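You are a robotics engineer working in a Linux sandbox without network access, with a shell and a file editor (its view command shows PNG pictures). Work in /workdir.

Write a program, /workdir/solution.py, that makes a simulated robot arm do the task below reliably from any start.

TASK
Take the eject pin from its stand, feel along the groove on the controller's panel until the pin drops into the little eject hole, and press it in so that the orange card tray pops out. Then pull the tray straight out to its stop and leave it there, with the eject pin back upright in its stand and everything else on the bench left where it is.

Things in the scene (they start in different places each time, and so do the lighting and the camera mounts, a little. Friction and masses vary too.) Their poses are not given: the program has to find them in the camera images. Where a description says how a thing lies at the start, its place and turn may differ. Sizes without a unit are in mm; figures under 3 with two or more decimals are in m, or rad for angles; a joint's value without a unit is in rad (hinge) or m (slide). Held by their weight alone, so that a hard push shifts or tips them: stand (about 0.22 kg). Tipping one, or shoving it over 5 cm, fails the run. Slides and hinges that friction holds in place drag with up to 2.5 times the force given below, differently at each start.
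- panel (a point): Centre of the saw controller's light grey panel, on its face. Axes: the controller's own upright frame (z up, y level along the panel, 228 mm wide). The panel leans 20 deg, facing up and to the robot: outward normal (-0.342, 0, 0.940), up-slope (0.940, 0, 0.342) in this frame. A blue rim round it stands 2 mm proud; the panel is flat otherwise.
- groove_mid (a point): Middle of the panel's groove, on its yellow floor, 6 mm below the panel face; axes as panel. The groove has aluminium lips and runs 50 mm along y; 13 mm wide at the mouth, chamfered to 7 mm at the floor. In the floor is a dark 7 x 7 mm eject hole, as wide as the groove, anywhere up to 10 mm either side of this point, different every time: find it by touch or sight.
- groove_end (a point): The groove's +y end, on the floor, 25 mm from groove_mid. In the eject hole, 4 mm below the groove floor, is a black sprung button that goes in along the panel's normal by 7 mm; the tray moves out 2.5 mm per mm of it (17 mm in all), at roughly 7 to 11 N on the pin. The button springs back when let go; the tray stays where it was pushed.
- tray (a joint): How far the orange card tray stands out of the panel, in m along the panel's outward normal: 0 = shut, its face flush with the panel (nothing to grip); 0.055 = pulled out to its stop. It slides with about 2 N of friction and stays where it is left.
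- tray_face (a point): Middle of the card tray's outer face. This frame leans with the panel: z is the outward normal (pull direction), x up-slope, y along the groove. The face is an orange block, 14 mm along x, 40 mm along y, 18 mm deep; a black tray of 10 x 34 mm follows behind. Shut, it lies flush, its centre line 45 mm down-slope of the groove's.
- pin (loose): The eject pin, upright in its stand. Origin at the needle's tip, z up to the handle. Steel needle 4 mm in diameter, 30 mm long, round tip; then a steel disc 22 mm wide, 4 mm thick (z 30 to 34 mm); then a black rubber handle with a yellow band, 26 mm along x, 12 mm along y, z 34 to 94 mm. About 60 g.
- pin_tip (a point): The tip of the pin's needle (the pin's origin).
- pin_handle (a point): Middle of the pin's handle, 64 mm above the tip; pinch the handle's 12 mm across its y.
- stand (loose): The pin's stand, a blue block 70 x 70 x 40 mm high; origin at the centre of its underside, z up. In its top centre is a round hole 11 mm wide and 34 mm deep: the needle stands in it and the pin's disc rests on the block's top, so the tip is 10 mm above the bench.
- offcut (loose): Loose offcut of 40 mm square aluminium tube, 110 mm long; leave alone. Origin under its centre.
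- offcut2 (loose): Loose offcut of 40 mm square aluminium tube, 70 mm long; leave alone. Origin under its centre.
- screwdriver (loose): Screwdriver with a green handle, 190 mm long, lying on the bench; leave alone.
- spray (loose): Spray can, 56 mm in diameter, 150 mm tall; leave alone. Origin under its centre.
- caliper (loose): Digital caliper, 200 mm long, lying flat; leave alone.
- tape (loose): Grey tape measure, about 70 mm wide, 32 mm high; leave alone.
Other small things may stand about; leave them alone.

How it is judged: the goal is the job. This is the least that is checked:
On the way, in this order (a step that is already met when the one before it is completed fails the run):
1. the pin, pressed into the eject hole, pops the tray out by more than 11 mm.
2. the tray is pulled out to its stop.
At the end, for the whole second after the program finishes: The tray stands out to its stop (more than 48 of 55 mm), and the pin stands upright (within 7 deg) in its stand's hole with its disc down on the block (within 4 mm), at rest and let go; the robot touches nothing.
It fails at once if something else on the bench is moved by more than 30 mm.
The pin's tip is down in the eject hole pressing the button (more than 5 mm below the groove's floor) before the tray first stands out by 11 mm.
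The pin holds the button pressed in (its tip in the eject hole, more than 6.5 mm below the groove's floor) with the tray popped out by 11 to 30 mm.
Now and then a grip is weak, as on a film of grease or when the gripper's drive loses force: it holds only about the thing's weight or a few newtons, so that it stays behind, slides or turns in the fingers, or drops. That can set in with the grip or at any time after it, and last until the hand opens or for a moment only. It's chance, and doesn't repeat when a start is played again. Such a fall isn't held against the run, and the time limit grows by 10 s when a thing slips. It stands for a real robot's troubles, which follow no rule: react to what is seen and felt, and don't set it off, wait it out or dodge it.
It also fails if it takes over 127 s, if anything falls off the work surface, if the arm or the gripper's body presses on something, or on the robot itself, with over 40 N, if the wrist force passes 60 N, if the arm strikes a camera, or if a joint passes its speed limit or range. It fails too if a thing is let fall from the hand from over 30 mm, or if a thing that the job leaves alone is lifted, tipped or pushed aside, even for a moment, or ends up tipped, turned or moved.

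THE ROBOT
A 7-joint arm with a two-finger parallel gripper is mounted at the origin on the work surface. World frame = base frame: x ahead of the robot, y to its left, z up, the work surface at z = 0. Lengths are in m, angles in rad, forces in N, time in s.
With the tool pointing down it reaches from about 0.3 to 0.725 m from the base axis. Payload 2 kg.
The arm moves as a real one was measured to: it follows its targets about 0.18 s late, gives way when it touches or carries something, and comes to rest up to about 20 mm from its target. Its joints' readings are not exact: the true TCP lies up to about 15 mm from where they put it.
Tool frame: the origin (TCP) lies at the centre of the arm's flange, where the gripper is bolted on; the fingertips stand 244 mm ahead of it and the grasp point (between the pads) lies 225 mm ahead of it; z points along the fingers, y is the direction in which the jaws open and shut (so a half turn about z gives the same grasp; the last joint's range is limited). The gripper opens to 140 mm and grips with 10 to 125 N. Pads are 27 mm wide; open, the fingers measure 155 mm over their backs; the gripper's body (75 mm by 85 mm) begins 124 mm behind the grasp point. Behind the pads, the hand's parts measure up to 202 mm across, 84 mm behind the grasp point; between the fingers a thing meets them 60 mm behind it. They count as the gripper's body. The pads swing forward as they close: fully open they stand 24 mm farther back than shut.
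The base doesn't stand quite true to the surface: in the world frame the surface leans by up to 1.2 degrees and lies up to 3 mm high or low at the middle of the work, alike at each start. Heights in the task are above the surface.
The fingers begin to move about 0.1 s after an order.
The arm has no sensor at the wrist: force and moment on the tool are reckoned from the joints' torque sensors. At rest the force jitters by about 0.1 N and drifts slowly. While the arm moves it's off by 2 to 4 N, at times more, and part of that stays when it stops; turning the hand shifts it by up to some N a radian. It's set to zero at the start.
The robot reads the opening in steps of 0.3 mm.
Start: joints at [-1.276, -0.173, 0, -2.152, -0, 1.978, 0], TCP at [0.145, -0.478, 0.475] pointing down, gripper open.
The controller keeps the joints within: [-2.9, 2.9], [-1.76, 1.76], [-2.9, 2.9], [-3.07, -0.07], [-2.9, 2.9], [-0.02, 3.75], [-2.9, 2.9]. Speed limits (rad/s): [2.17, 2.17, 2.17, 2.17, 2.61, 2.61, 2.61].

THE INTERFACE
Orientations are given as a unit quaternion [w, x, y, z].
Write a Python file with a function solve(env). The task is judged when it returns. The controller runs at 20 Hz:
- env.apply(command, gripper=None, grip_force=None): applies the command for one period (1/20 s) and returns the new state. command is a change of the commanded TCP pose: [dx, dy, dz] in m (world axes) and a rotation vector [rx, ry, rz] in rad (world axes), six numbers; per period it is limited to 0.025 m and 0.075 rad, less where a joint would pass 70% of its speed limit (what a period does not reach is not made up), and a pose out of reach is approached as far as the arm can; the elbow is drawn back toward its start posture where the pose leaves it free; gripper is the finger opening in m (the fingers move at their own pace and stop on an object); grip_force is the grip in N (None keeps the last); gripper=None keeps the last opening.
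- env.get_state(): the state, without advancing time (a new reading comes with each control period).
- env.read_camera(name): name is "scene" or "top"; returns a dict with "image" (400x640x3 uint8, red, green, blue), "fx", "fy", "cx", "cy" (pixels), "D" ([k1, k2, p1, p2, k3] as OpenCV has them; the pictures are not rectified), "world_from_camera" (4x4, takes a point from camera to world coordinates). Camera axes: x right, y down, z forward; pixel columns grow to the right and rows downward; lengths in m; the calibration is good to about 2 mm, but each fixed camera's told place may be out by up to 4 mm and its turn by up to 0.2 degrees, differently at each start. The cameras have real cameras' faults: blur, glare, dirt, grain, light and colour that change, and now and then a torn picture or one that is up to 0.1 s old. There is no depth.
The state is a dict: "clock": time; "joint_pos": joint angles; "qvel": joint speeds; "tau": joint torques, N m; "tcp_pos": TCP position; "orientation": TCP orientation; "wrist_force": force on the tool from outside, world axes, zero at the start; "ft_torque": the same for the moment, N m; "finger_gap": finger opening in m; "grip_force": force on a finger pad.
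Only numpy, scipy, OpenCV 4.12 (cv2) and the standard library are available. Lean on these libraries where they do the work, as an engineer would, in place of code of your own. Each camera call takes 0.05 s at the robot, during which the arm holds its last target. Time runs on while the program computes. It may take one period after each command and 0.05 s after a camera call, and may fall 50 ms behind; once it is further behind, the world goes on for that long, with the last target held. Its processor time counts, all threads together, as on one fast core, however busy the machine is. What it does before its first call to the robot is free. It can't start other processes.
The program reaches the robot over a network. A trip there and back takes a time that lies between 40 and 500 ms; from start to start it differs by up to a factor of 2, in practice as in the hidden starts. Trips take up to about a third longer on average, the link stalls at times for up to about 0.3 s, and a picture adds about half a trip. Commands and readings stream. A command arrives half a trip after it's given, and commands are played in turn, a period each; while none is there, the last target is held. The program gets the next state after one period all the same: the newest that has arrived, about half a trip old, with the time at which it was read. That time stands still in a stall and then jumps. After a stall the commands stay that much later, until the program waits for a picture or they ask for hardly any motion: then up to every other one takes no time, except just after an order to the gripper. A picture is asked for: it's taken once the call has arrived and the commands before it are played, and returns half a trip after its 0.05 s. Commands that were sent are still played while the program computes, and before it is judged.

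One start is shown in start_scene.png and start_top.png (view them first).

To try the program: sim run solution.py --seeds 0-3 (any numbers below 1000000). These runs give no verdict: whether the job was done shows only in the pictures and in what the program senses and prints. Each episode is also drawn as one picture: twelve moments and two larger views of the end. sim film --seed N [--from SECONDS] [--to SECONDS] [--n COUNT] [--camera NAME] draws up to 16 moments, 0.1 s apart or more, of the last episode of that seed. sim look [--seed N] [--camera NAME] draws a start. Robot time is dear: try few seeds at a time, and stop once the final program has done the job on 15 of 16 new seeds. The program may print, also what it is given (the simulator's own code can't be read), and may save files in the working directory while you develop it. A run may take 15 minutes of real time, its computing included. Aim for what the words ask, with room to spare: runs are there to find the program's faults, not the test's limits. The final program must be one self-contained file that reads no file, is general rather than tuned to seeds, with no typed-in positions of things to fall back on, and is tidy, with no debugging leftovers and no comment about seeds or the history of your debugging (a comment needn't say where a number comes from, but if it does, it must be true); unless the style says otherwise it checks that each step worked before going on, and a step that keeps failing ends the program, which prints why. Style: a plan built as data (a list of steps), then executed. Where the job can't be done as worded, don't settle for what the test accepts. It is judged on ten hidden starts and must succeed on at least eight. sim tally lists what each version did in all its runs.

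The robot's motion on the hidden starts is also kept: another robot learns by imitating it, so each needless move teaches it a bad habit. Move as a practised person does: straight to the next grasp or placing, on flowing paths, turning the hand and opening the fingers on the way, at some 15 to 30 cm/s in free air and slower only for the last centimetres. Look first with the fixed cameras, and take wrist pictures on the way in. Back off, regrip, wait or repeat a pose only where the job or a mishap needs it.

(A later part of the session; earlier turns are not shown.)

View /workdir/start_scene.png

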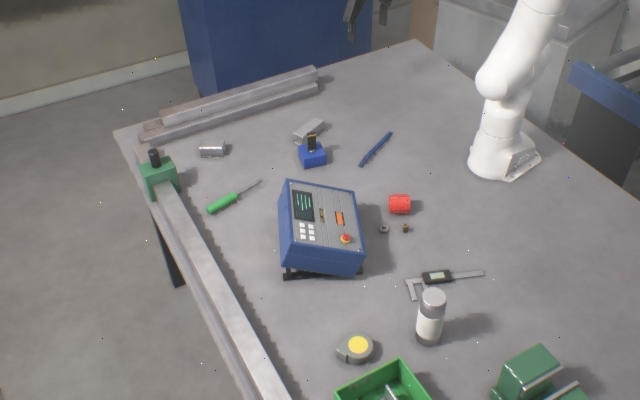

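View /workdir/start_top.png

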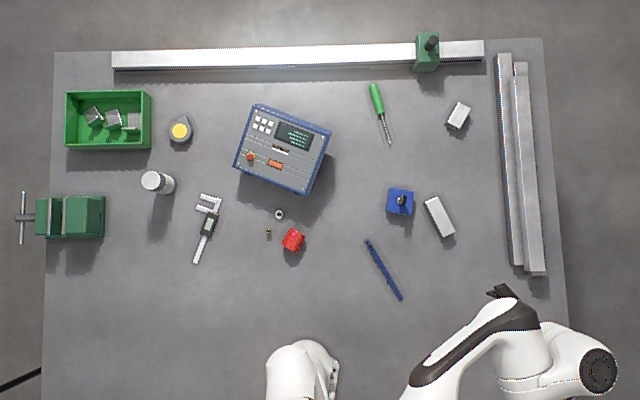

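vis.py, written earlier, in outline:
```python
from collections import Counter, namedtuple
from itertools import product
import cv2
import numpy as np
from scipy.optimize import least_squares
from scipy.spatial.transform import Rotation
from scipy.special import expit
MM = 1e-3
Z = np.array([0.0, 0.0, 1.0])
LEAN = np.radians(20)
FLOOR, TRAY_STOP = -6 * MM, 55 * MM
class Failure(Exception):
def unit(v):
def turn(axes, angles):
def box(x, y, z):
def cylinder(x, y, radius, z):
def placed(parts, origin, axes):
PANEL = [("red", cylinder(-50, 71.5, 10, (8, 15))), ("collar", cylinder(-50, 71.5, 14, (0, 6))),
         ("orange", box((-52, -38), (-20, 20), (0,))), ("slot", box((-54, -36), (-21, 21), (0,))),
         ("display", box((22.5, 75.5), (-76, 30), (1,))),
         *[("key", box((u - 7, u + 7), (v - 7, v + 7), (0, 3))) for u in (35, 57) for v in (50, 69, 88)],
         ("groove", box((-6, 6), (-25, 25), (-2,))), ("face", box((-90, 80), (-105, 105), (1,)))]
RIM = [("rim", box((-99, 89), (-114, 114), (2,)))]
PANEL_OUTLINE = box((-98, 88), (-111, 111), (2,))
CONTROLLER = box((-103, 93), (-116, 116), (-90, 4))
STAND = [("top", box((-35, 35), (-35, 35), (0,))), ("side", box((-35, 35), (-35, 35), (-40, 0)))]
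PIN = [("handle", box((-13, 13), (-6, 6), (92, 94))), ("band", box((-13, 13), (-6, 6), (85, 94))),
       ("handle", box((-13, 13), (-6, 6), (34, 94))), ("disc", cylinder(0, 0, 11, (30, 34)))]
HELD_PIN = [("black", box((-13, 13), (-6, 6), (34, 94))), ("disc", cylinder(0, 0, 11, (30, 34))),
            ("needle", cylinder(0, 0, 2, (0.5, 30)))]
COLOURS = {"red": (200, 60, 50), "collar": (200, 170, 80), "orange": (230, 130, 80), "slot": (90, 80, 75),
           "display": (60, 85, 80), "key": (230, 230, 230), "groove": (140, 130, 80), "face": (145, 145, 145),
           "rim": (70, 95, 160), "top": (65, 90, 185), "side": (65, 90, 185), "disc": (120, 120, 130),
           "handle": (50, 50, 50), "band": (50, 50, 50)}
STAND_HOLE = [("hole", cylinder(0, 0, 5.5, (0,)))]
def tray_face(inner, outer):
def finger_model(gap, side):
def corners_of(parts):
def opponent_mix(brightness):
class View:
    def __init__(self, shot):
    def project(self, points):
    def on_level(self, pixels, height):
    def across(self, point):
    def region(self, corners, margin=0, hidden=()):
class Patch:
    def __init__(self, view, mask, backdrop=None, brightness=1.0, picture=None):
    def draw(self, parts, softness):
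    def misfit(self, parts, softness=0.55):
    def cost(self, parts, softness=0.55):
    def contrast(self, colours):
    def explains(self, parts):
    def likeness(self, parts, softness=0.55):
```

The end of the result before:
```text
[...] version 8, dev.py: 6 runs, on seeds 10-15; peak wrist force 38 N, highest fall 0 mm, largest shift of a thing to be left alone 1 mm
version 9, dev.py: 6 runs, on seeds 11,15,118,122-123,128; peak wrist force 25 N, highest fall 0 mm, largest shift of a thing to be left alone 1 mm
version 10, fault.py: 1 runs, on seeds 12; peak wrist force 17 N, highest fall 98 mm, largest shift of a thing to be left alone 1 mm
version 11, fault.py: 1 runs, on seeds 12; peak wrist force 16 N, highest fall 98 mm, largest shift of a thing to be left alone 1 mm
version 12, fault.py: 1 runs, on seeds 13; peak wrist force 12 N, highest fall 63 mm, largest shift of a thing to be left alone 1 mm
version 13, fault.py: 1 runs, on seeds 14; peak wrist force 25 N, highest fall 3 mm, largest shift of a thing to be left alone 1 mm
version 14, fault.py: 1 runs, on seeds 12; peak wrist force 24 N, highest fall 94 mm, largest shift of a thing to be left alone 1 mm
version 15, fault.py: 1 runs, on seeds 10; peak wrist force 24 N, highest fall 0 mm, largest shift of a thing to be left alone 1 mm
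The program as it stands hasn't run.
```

```bash
cd /workdir && grep -nw "X\|Y" solution.py; sim run dev.py --seeds 20-21 2>&1 | tail -70
```

```text
seed 20: ran (34.48 s, 0.78 s of it while the program computed)
  peaks (forces smoothed over 0.04 s; joint_speed as a share of its limit): {'wrist_N': 24.21, 'joint_speed': 0.5}
  printed:
    0.0 panel [586.14 -13.55 129.1 ] -7.18 0.68 0.72 0.76 [-0.19  0.19  0.  ]
    0.0 stand [ 553.64 -272.18   38.41] -12.8 0.8 0.92 [-0.56 -1.24  1.59]
    4.6 hand [-2.01  1.8 ] 0.96
    8.0 touch [ 0.98 -0.39 -1.16]
    9.3 closed 10.88 58.2
    9.3 grip [-0.8  -0.2  40.71] [ 2.89  1.35 -0.14]
    12.1 held [ 3.15 -2.17] [ 2.54  0.81 -2.36 -1.51] [-0.77  0.   -2.4 ] 1.28 0.98
    14.9 land [-0.37  1.54 -5.94]
    17.3 drop [ -0.66 -11.93  -9.88] -6.26
    18.1 tray 19.0 93.11
    18.1 press [ -1.   -11.13 -18.51] [-4.35 -2.9  25.13]
    21.5 held [0.71 0.  ] [ 0.82 -0.75  0.42  1.77] [1.1  0.   0.42] 0.27 0.96
    25.0 seat [0.65 0.21 0.08]
    28.5 closed 37.94 42.4
    28.5 tray grip [-4.79  4.63 -1.73]
    31.0 pulled [-4.74  2.68 36.14] 37.67 [  2.29  -2.29 -21.95] True
    31.9 tray 56.0 77.63
    31.9 shade [0.19 0.21]
    Done: the tray stands at its stop and the pin is back in its stand.
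    /workdir/data/r55655.pkl
seed 21: ran (32.06 s, 0.81 s of it while the program computed)
  peaks (forces smoothed over 0.04 s; joint_speed as a share of its limit): {'wrist_N': 23.67, 'joint_speed': 0.42}
  printed:
    0.0 panel [588.43  88.27 137.31] -6.95 0.75 0.82 0.88 [ 0.87 -0.73  0.  ]
    0.0 stand [ 555.48 -249.51   41.12] 10.83 0.75 0.87 [ 2.55 -0.   -1.12]
    4.5 hand [2.2  4.37] 0.92
    7.9 touch [ 0.67 -0.48 -8.64]
    9.0 closed 10.88 58.2
    9.0 grip [-0.11 -1.34 40.13] [ 3.25 12.44  5.08]
    12.1 held [ 1.05 -2.21] [-0.   -1.1  -6.65 -0.29] [-1.4   0.   -6.65] 0.99 0.98
    14.6 land [ 0.29 -0.74 -8.4 ]
    16.0 drop [  0.44  11.09 -12.36] -8.37
    16.8 tray 19.0 92.97
    16.8 press [  0.47  11.28 -20.75] [-2.19  0.5  22.83]
    20.5 held [-0.88 -0.23] [-0.94  0.51 -1.18 -1.04] [-0.57  0.   -1.19] 0.05 0.92
    23.2 seat [0.86 0.24 0.2 ]
    26.9 closed 37.67 41.98
    26.9 tray grip [-0.12 -0.16  0.39]
    29.1 pulled [ 0.17 -0.91 38.  ] 37.67 [  6.77   1.84 -22.17] True
    30.1 tray 54.0 92.63
    30.1 shade [0.61 0.63]
    Done: the tray stands at its stop and the pin is back in its stand.
    /workdir/data/r15176.pkl
seed 20 drawn, picture: /workdir/pics/film_40_20.png
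seed 21 drawn, picture: /workdir/pics/film_40_21.png
2 run
```

View /workdir/pics/film_40_20.png

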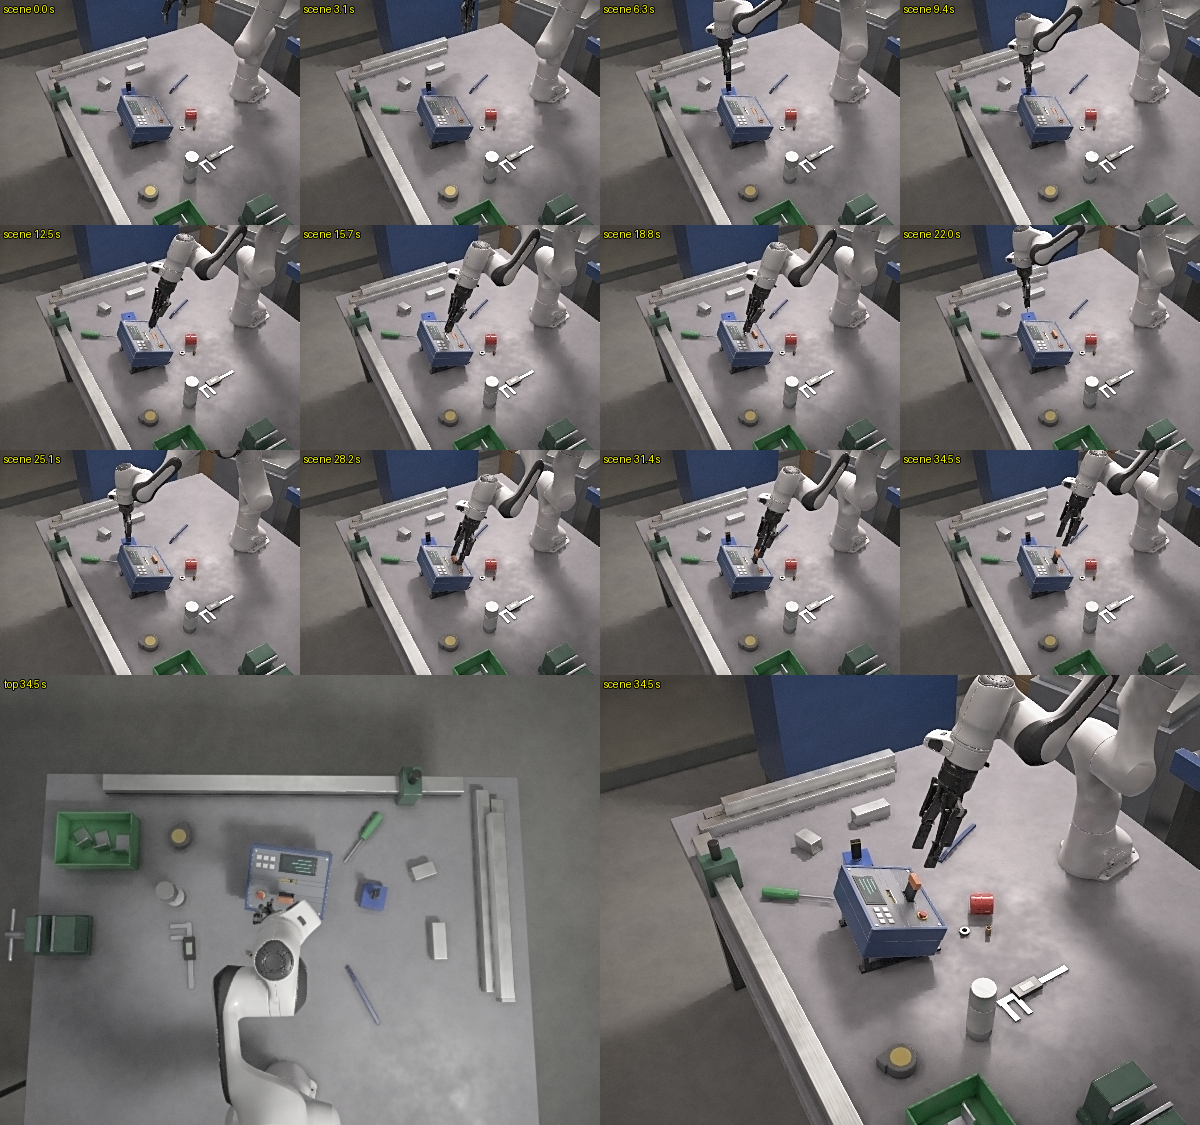

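```bash
cd /workdir && md5sum solution.py && sim run solution.py --seeds 200-203 2>&1 | tail -40
```

```text
39866b759a82de17e323313cbad1d3f9  solution.py
seed 200: ran (31.72 s, 0.76 s of it while the program computed)
  peaks (forces smoothed over 0.04 s; joint_speed as a share of its limit): {'wrist_N': 24.01, 'joint_speed': 0.31}
  printed:
    Done: the tray stands at its stop and the pin is back in its stand.
seed 201: ran (31.54 s, 0.72 s of it while the program computed)
  peaks (forces smoothed over 0.04 s; joint_speed as a share of its limit): {'wrist_N': 23.91, 'joint_speed': 0.38}
  printed:
    Done: the tray stands at its stop and the pin is back in its stand.
seed 202: ran (31.8 s, 0.7 s of it while the program computed)
  peaks (forces smoothed over 0.04 s; joint_speed as a share of its limit): {'wrist_N': 23.44, 'joint_speed': 0.39}
  printed:
    Done: the tray stands at its stop and the pin is back in its stand.
seed 203: ran (82.75 s, 1.43 s of it while the program computed)
  peaks (forces smoothed over 0.04 s; joint_speed as a share of its limit): {'wrist_N': 29.08, 'joint_speed': 0.34}
  printed:
    feel for the hole and press: the pin found no hole that pops the tray
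    feel for the hole and press: the pin found no hole that pops the tray
    feel for the hole and press: the pin found no hole that pops the tray
    Stopped: 'feel for the hole and press' failed 3 times.
seed 200 drawn, picture: /workdir/pics/film_44_200.png
seed 201 drawn, picture: /workdir/pics/film_44_201.png
seed 202 drawn, picture: /workdir/pics/film_44_202.png
seed 203 drawn, picture: /workdir/pics/film_44_203.png
4 run
```

View /workdir/pics/film_44_203.png

```bash
cd /workdir && sim run dev.py --seeds 203 2>&1 | tail -70
```

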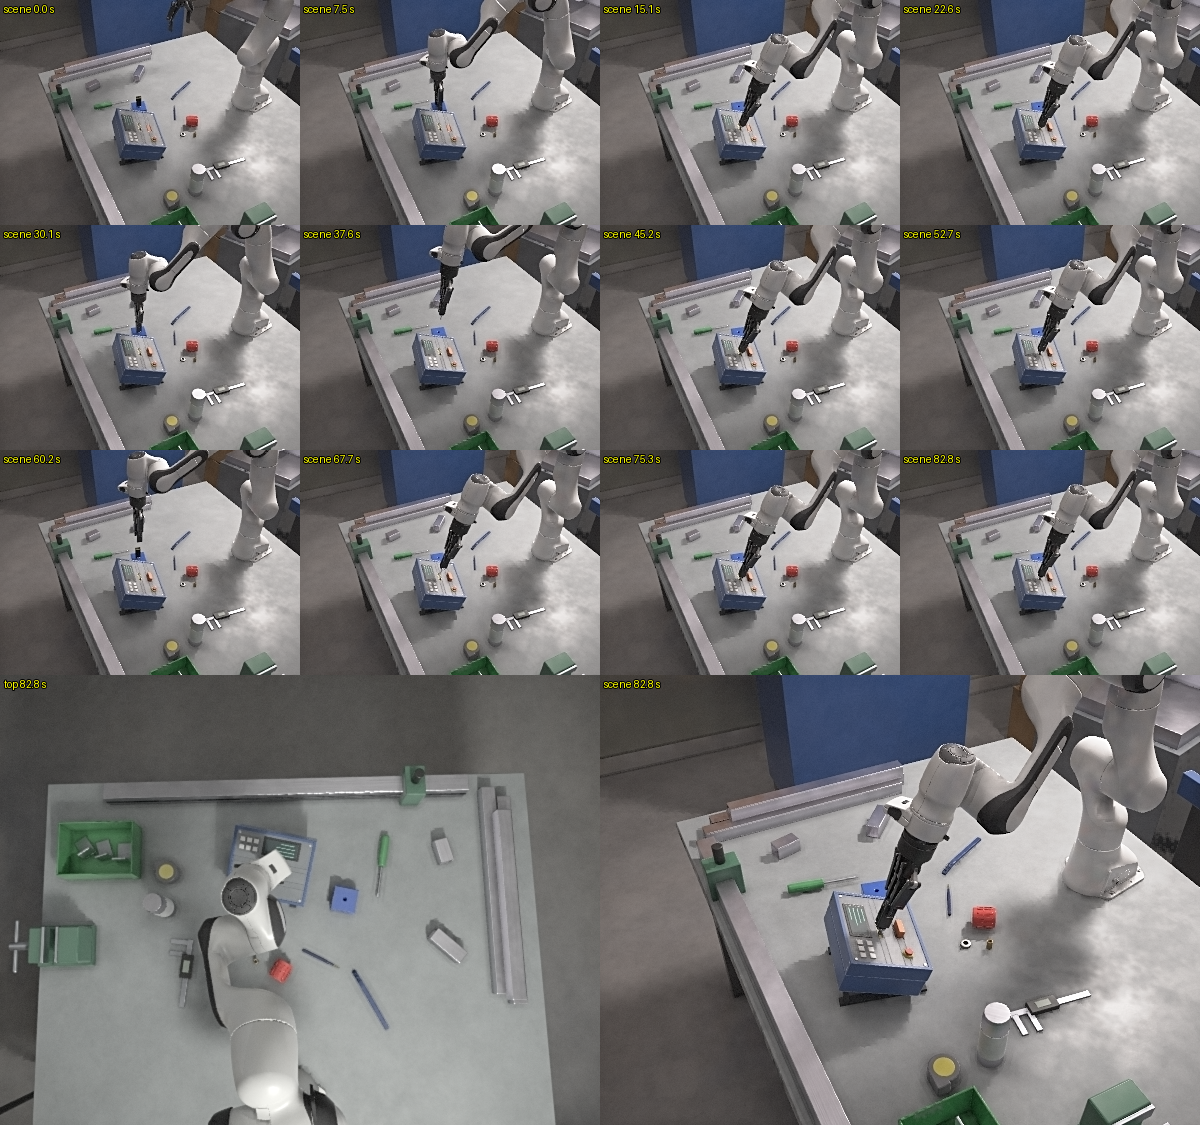

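```text
seed 203: ran (71.32 s, 1.26 s of it while the program computed)
  peaks (forces smoothed over 0.04 s; joint_speed as a share of its limit): {'wrist_N': 29.33, 'joint_speed': 0.34}
  printed:
    0.0 panel [653.25  46.87 132.68] -13.04 0.81 0.74 0.71 [-8.37  5.03  0.  ]
    0.0 stand [ 555.26 -175.46   41.02] -12.15 0.67 0.89 [-8.58  4.93 -1.02]
    4.4 hand [-4.61  3.6 ] 0.94
    7.7 touch [ 0.62 -0.87 -5.59]
    8.7 closed 10.88 58.32
    8.7 grip [-0.49 -0.8  40.94] [7.73 5.81 2.86]
    11.3 held [ 3.51 -1.02] [ 2.34 -2.   -0.25 -3.06] [-5.21  0.   -0.36] 5.19 0.96
    13.4 land [ 1.43 -4.27 -2.01]
    14.8 drop [ 1.76  6.54 -6.07] -2.11
    15.6 tray 9.0 56.8
    15.6 press [  1.6    6.52 -14.52] [-2.15 -1.4  22.27]
    17.0 tray 9.0 56.98
    17.0 press [  1.3    6.37 -14.96] [-1.34 -0.71 28.34]
    19.7 catch [  3.35   7.74 -13.16] -13.16
    20.6 tray 9.0 57.66
    20.6 press [  3.71   5.87 -14.65] [-1.83 -0.54 25.46]
    23.5 catch [  4.21   2.8  -13.59] -13.55
    24.3 tray 9.0 58.13
    24.3 press [  3.79   3.64 -14.74] [-2.44 -1.3  26.27]
    feel for the hole and press: the pin found no hole that pops the tray
    26.1 held [ 3.36 -0.96] [ 2.15 -1.77  0.27 -3.94] [-5.92  0.    0.09] 4.21 0.95
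    28.4 land [ 5.47 -3.81 -2.36]
    31.3 catch [ 0.24 -3.1  -2.33] -2.39
    32.8 drop [ 2.24  7.16 -9.67] -2.24
    33.7 tray 10.0 54.04
    33.7 press [  1.94   6.36 -14.69] [-0.84 -2.8  23.33]
    36.4 catch [  4.26   7.82 -13.23] -13.23
    37.2 tray 9.0 57.81
    37.2 press [  4.14   5.91 -14.77] [-2.9 -1.1 26. ]
    40.0 catch [  4.45   2.85 -13.74] -13.71
    40.9 tray 8.0 62.74
    40.9 press [  4.     3.46 -14.89] [-3.83 -0.02 27.27]
    feel for the hole and press: the pin found no hole that pops the tray
    44.1 held [0.69 1.39] [ 0.32 -0.72  3.52 -3.37] [-4.26  0.    3.39] 4.59 0.95
    44.1 stand again [  0.25  -0.67 -14.84] 0.56
    46.8 seat [ 0.92 -0.24  0.73]
    48.5 shade [0.43 0.43]
    48.5 stand again [  3.79   1.32 -15.4 ] 0.91
    48.5 hand [-0.29 -0.09] 0.95
    51.5 touch [ 0.56 -0.44  0.29]
    52.6 closed 10.88 58.2
    52.6 grip [-0.86 -0.21 40.21] [7.84 5.33 2.65]
    55.1 held [ 3.31 -0.93] [ 2.75  0.56 -1.57 -2.86] [-2.41  0.   -1.68] 1.36 0.96
    57.5 land [10.   -4.85 -0.3 ]
    59.2 drop [-2.08 -4.87 -6.15] -0.42
    60.6 drop [ -1.49   6.67 -11.03] -6.34
    61.5 tray 9.0 56.76
    61.5 press [ -2.1    5.72 -18.73] [-1.97 -0.58 20.86]
    64.4 catch [ -0.5    7.66 -17.25] -17.31
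    65.2 tray 8.0 56.42
    65.2 press [ -0.06   5.7  -18.85] [-1.32 -0.98 24.56]
    68.2 catch [  1.26   2.88 -17.77] -17.73
    69.1 tray 8.0 61.23
    69.1 press [  0.85   3.51 -19.01] [-1.37 -1.16 24.  ]
    feel for the hole and press: the pin found no hole that pops the tray
    Stopped: 'feel for the hole and press' failed 3 times.
    /workdir/data/r84060.pkl
seed 203 drawn, picture: /workdir/pics/film_45_203.png
1 run
```

```bash
cd /workdir && cat util.py; cat > t203.py <<'E'
import pickle,numpy as np,cv2
from vis import *
log,pics=pickle.load(open('data/r84060.pkl','rb'))
top,scene=View(pics[0][1]),View(pics[1][1])
o,ax,h=find_panel(scene,top)
print(len(pics),[p[0] for p in pics])
ims=[]
for k in (1,4,5,8):
    v=View(pics[k][1]); c=v.project(o+ax@[-.045,0,.01])[0].astype(int)
    im=pics[k][1]['image'][c[1]-35:c[1]+35,c[0]-35:c[0]+35]
    im=cv2.resize(im,None,fx=6,fy=6,interpolation=cv2.INTER_NEAREST)
    r=np.clip(redness(v.rgb)[c[1]-35:c[1]+35,c[0]-35:c[0]+35]*500,0,255).astype(np.uint8)
    r=cv2.resize(np.dstack([r]*3),None,fx=6,fy=6,interpolation=cv2.INTER_NEAREST)
    for out,col in((0,(0,255,0)),(.0175,(0,255,255))):
        hull=cv2.convexHull(((v.project(o+tray_face(0,out)@ax.T)-c+35+.5)*6).astype(np.int32))
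        cv2.polylines(r,[hull],True,col,1)
    ims.append(np.vstack([im,r]))
cv2.imwrite('a.png',np.hstack(ims)[...,::-1])
E
OMP_NUM_THREADS=1 python3 t203.py
```

View /workdir/a.png

```text
import pickle,cv2,numpy as np,glob
from scipy.spatial.transform import Rotation as Ro
def Rq(q): return Ro.from_quat([q[1],q[2],q[3],q[0]])
def proj(c,P):
    T=np.linalg.inv(c['world_from_camera']); X=np.asarray(P)@T[:3,:3].T+T[:3,3]
    x=X[...,:2]/X[...,2:]; r=(x**2).sum(-1,keepdims=True); D=c['D']
    x=x*(1+D[0]*r+D[1]*r*r+D[4]*r**3)
    return x*[c['fx'],c['fy']]+[c['cx'],c['cy']]
def crop(c,P,w,k,pts=(),h=None):
    h=h or w
    u=np.round(proj(c,P)).astype(int)-[w//2,h//2]
    im=cv2.copyMakeBorder(c['image'][:,:,::-1],200,200,200,200,0)[u[1]+200:u[1]+200+h,u[0]+200:u[0]+200+w]
    im=cv2.resize(im,None,fx=k,fy=k,interpolation=cv2.INTER_CUBIC)
    for p in pts:
        v=(proj(c,p)-u+.5)*k-.5; cv2.circle(im,tuple(np.round(v).astype(int).tolist()),2,(0,0,255),-1)
    return im
def plot(t,series,fn,W=1500,H=220):
    out=[]
    cols=[(0,0,220),(0,150,0),(220,0,0),(0,0,0),(200,0,200),(0,180,200),(150,150,0)]
    for name,Y in series:
        Y=np.asarray(Y,float).reshape(len(t),-1); im=np.full((H,W,3),255,np.uint8)
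        lo,hi=np.nanmin(Y),np.nanmax(Y); hi+=1e-9
        X=lambda x:(60+(x-t[0])/(t[-1]-t[0])*(W-70)); Yy=lambda y:H-15-(y-lo)/(hi-lo)*(H-30)
        st=max(1,int((t[-1]-t[0])/25))
        for x in range(int(t[0])+1,int(t[-1])+1,st): cv2.line(im,(int(X(x)),0),(int(X(x)),H),(225,)*3); cv2.putText(im,str(x),(int(X(x)),H-2),0,.35,(0,0,0))
        for y in np.linspace(lo,hi,7): cv2.line(im,(60,int(Yy(y))),(W,int(Yy(y))),(225,)*3); cv2.putText(im,'%.1f'%y,(2,int(Yy(y))+4),0,.4,(0,0,0))
        for j in range(Y.shape[1]): cv2.polylines(im,[np.c_[X(np.array(t)),Yy(Y[:,j])].astype(np.int32)],False,cols[j%7],1,cv2.LINE_AA)
        cv2.putText(im,name,(70,14),0,.5,(0,0,0)); out.append(im)
    cv2.imwrite(fn,np.vstack(out))
def starts():
    L=[]
    for f in sorted(glob.glob('data/g*.pkl')):
        d=pickle.load(open(f,'rb')); L.append((f,d['scene'],d['top']))
    p=pickle.load(open('data/e1_1.pkl','rb'))[1][0]; L.append(('e1',[p['scene']],[p['top']]))
    return L
DH=[(0,.333,0),(0,0,-1),(0,.316,1),(.0825,0,1),(-.0825,.384,-1),(0,0,1),(.088,.107,1)]
def fk(q):
    T=np.eye(4);ax=[];o=[]
    for (a,d,s),t in zip(DH,q):
        ca=1-abs(s);c,n=np.cos(t),np.sin(t)
        T=T@np.array([[c,-n,0,a],[n*ca,c*ca,-s,-s*d],[n*s,c*s,ca,ca*d],[0,0,0,1]])
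        ax.append(T[:3,2]);o.append(T[:3,3])
    ax=np.array(ax);o=np.array(o)
    return T[:3,3],T[:3,:3],np.vstack([np.cross(ax,T[:3,3]-o).T,ax.T])
def showpatch(p,size=90,k=2):
    c=p.pixels[:2].astype(int); o=np.round((c.min(1)+c.max(1))/2).astype(int)-size//2; out=[]
    for v in(p.seen,p.seen-p.left):
        im=np.zeros((size,size,3),np.uint8); u=np.clip(c-o[:,None],0,size-1); im[u[1],u[0]]=np.clip(v,0,255)[:,::-1]
        out.append(cv2.resize(im,None,fx=k,fy=k,interpolation=cv2.INTER_NEAREST))
    return np.vstack(out)
MS=[4.97,.647,3.229,3.588,1.226,1.667,.735];CM=[[.004,.002,-.048],[-.003,-.029,.003],[.028,.039,-.067],[-.053,.104,.027],[-.012,.041,-.038],[.06,-.014,-.01],[.01,-.004,-.045]];IN=[.01,.02,.03,.025,.025,.005,.01]
def mass(q):
    T=np.eye(4);ax=[];o=[];M=np.zeros((7,7))
    for i,((a,d,s),t) in enumerate(zip(DH,q)):
        ca=1-abs(s);c,n=np.cos(t),np.sin(t)
        T=T@np.array([[c,-n,0,a],[n*ca,c*ca,-s,-s*d],[n*s,c*s,ca,ca*d],[0,0,0,1]])
        ax.append(T[:3,2]);o.append(T[:3,3]);A=np.array(ax)
        for m,cm,I in [(MS[i],CM[i],IN[i])]+([(1.3,[0,0,.07],.004)] if i==6 else []):
            Jv=np.cross(A,T[:3,:3]@cm+T[:3,3]-np.array(o));M[:i+1,:i+1]+=m*Jv@Jv.T+I*A@A.T
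    return M
18 ['top', 'scene', 'scene', 'scene', 'scene', 'scene', 'scene', 'scene', 'scene', 'scene', 'scene', 'scene', 'scene', 'scene', 'scene', 'scene', 'scene', 'scene']
```

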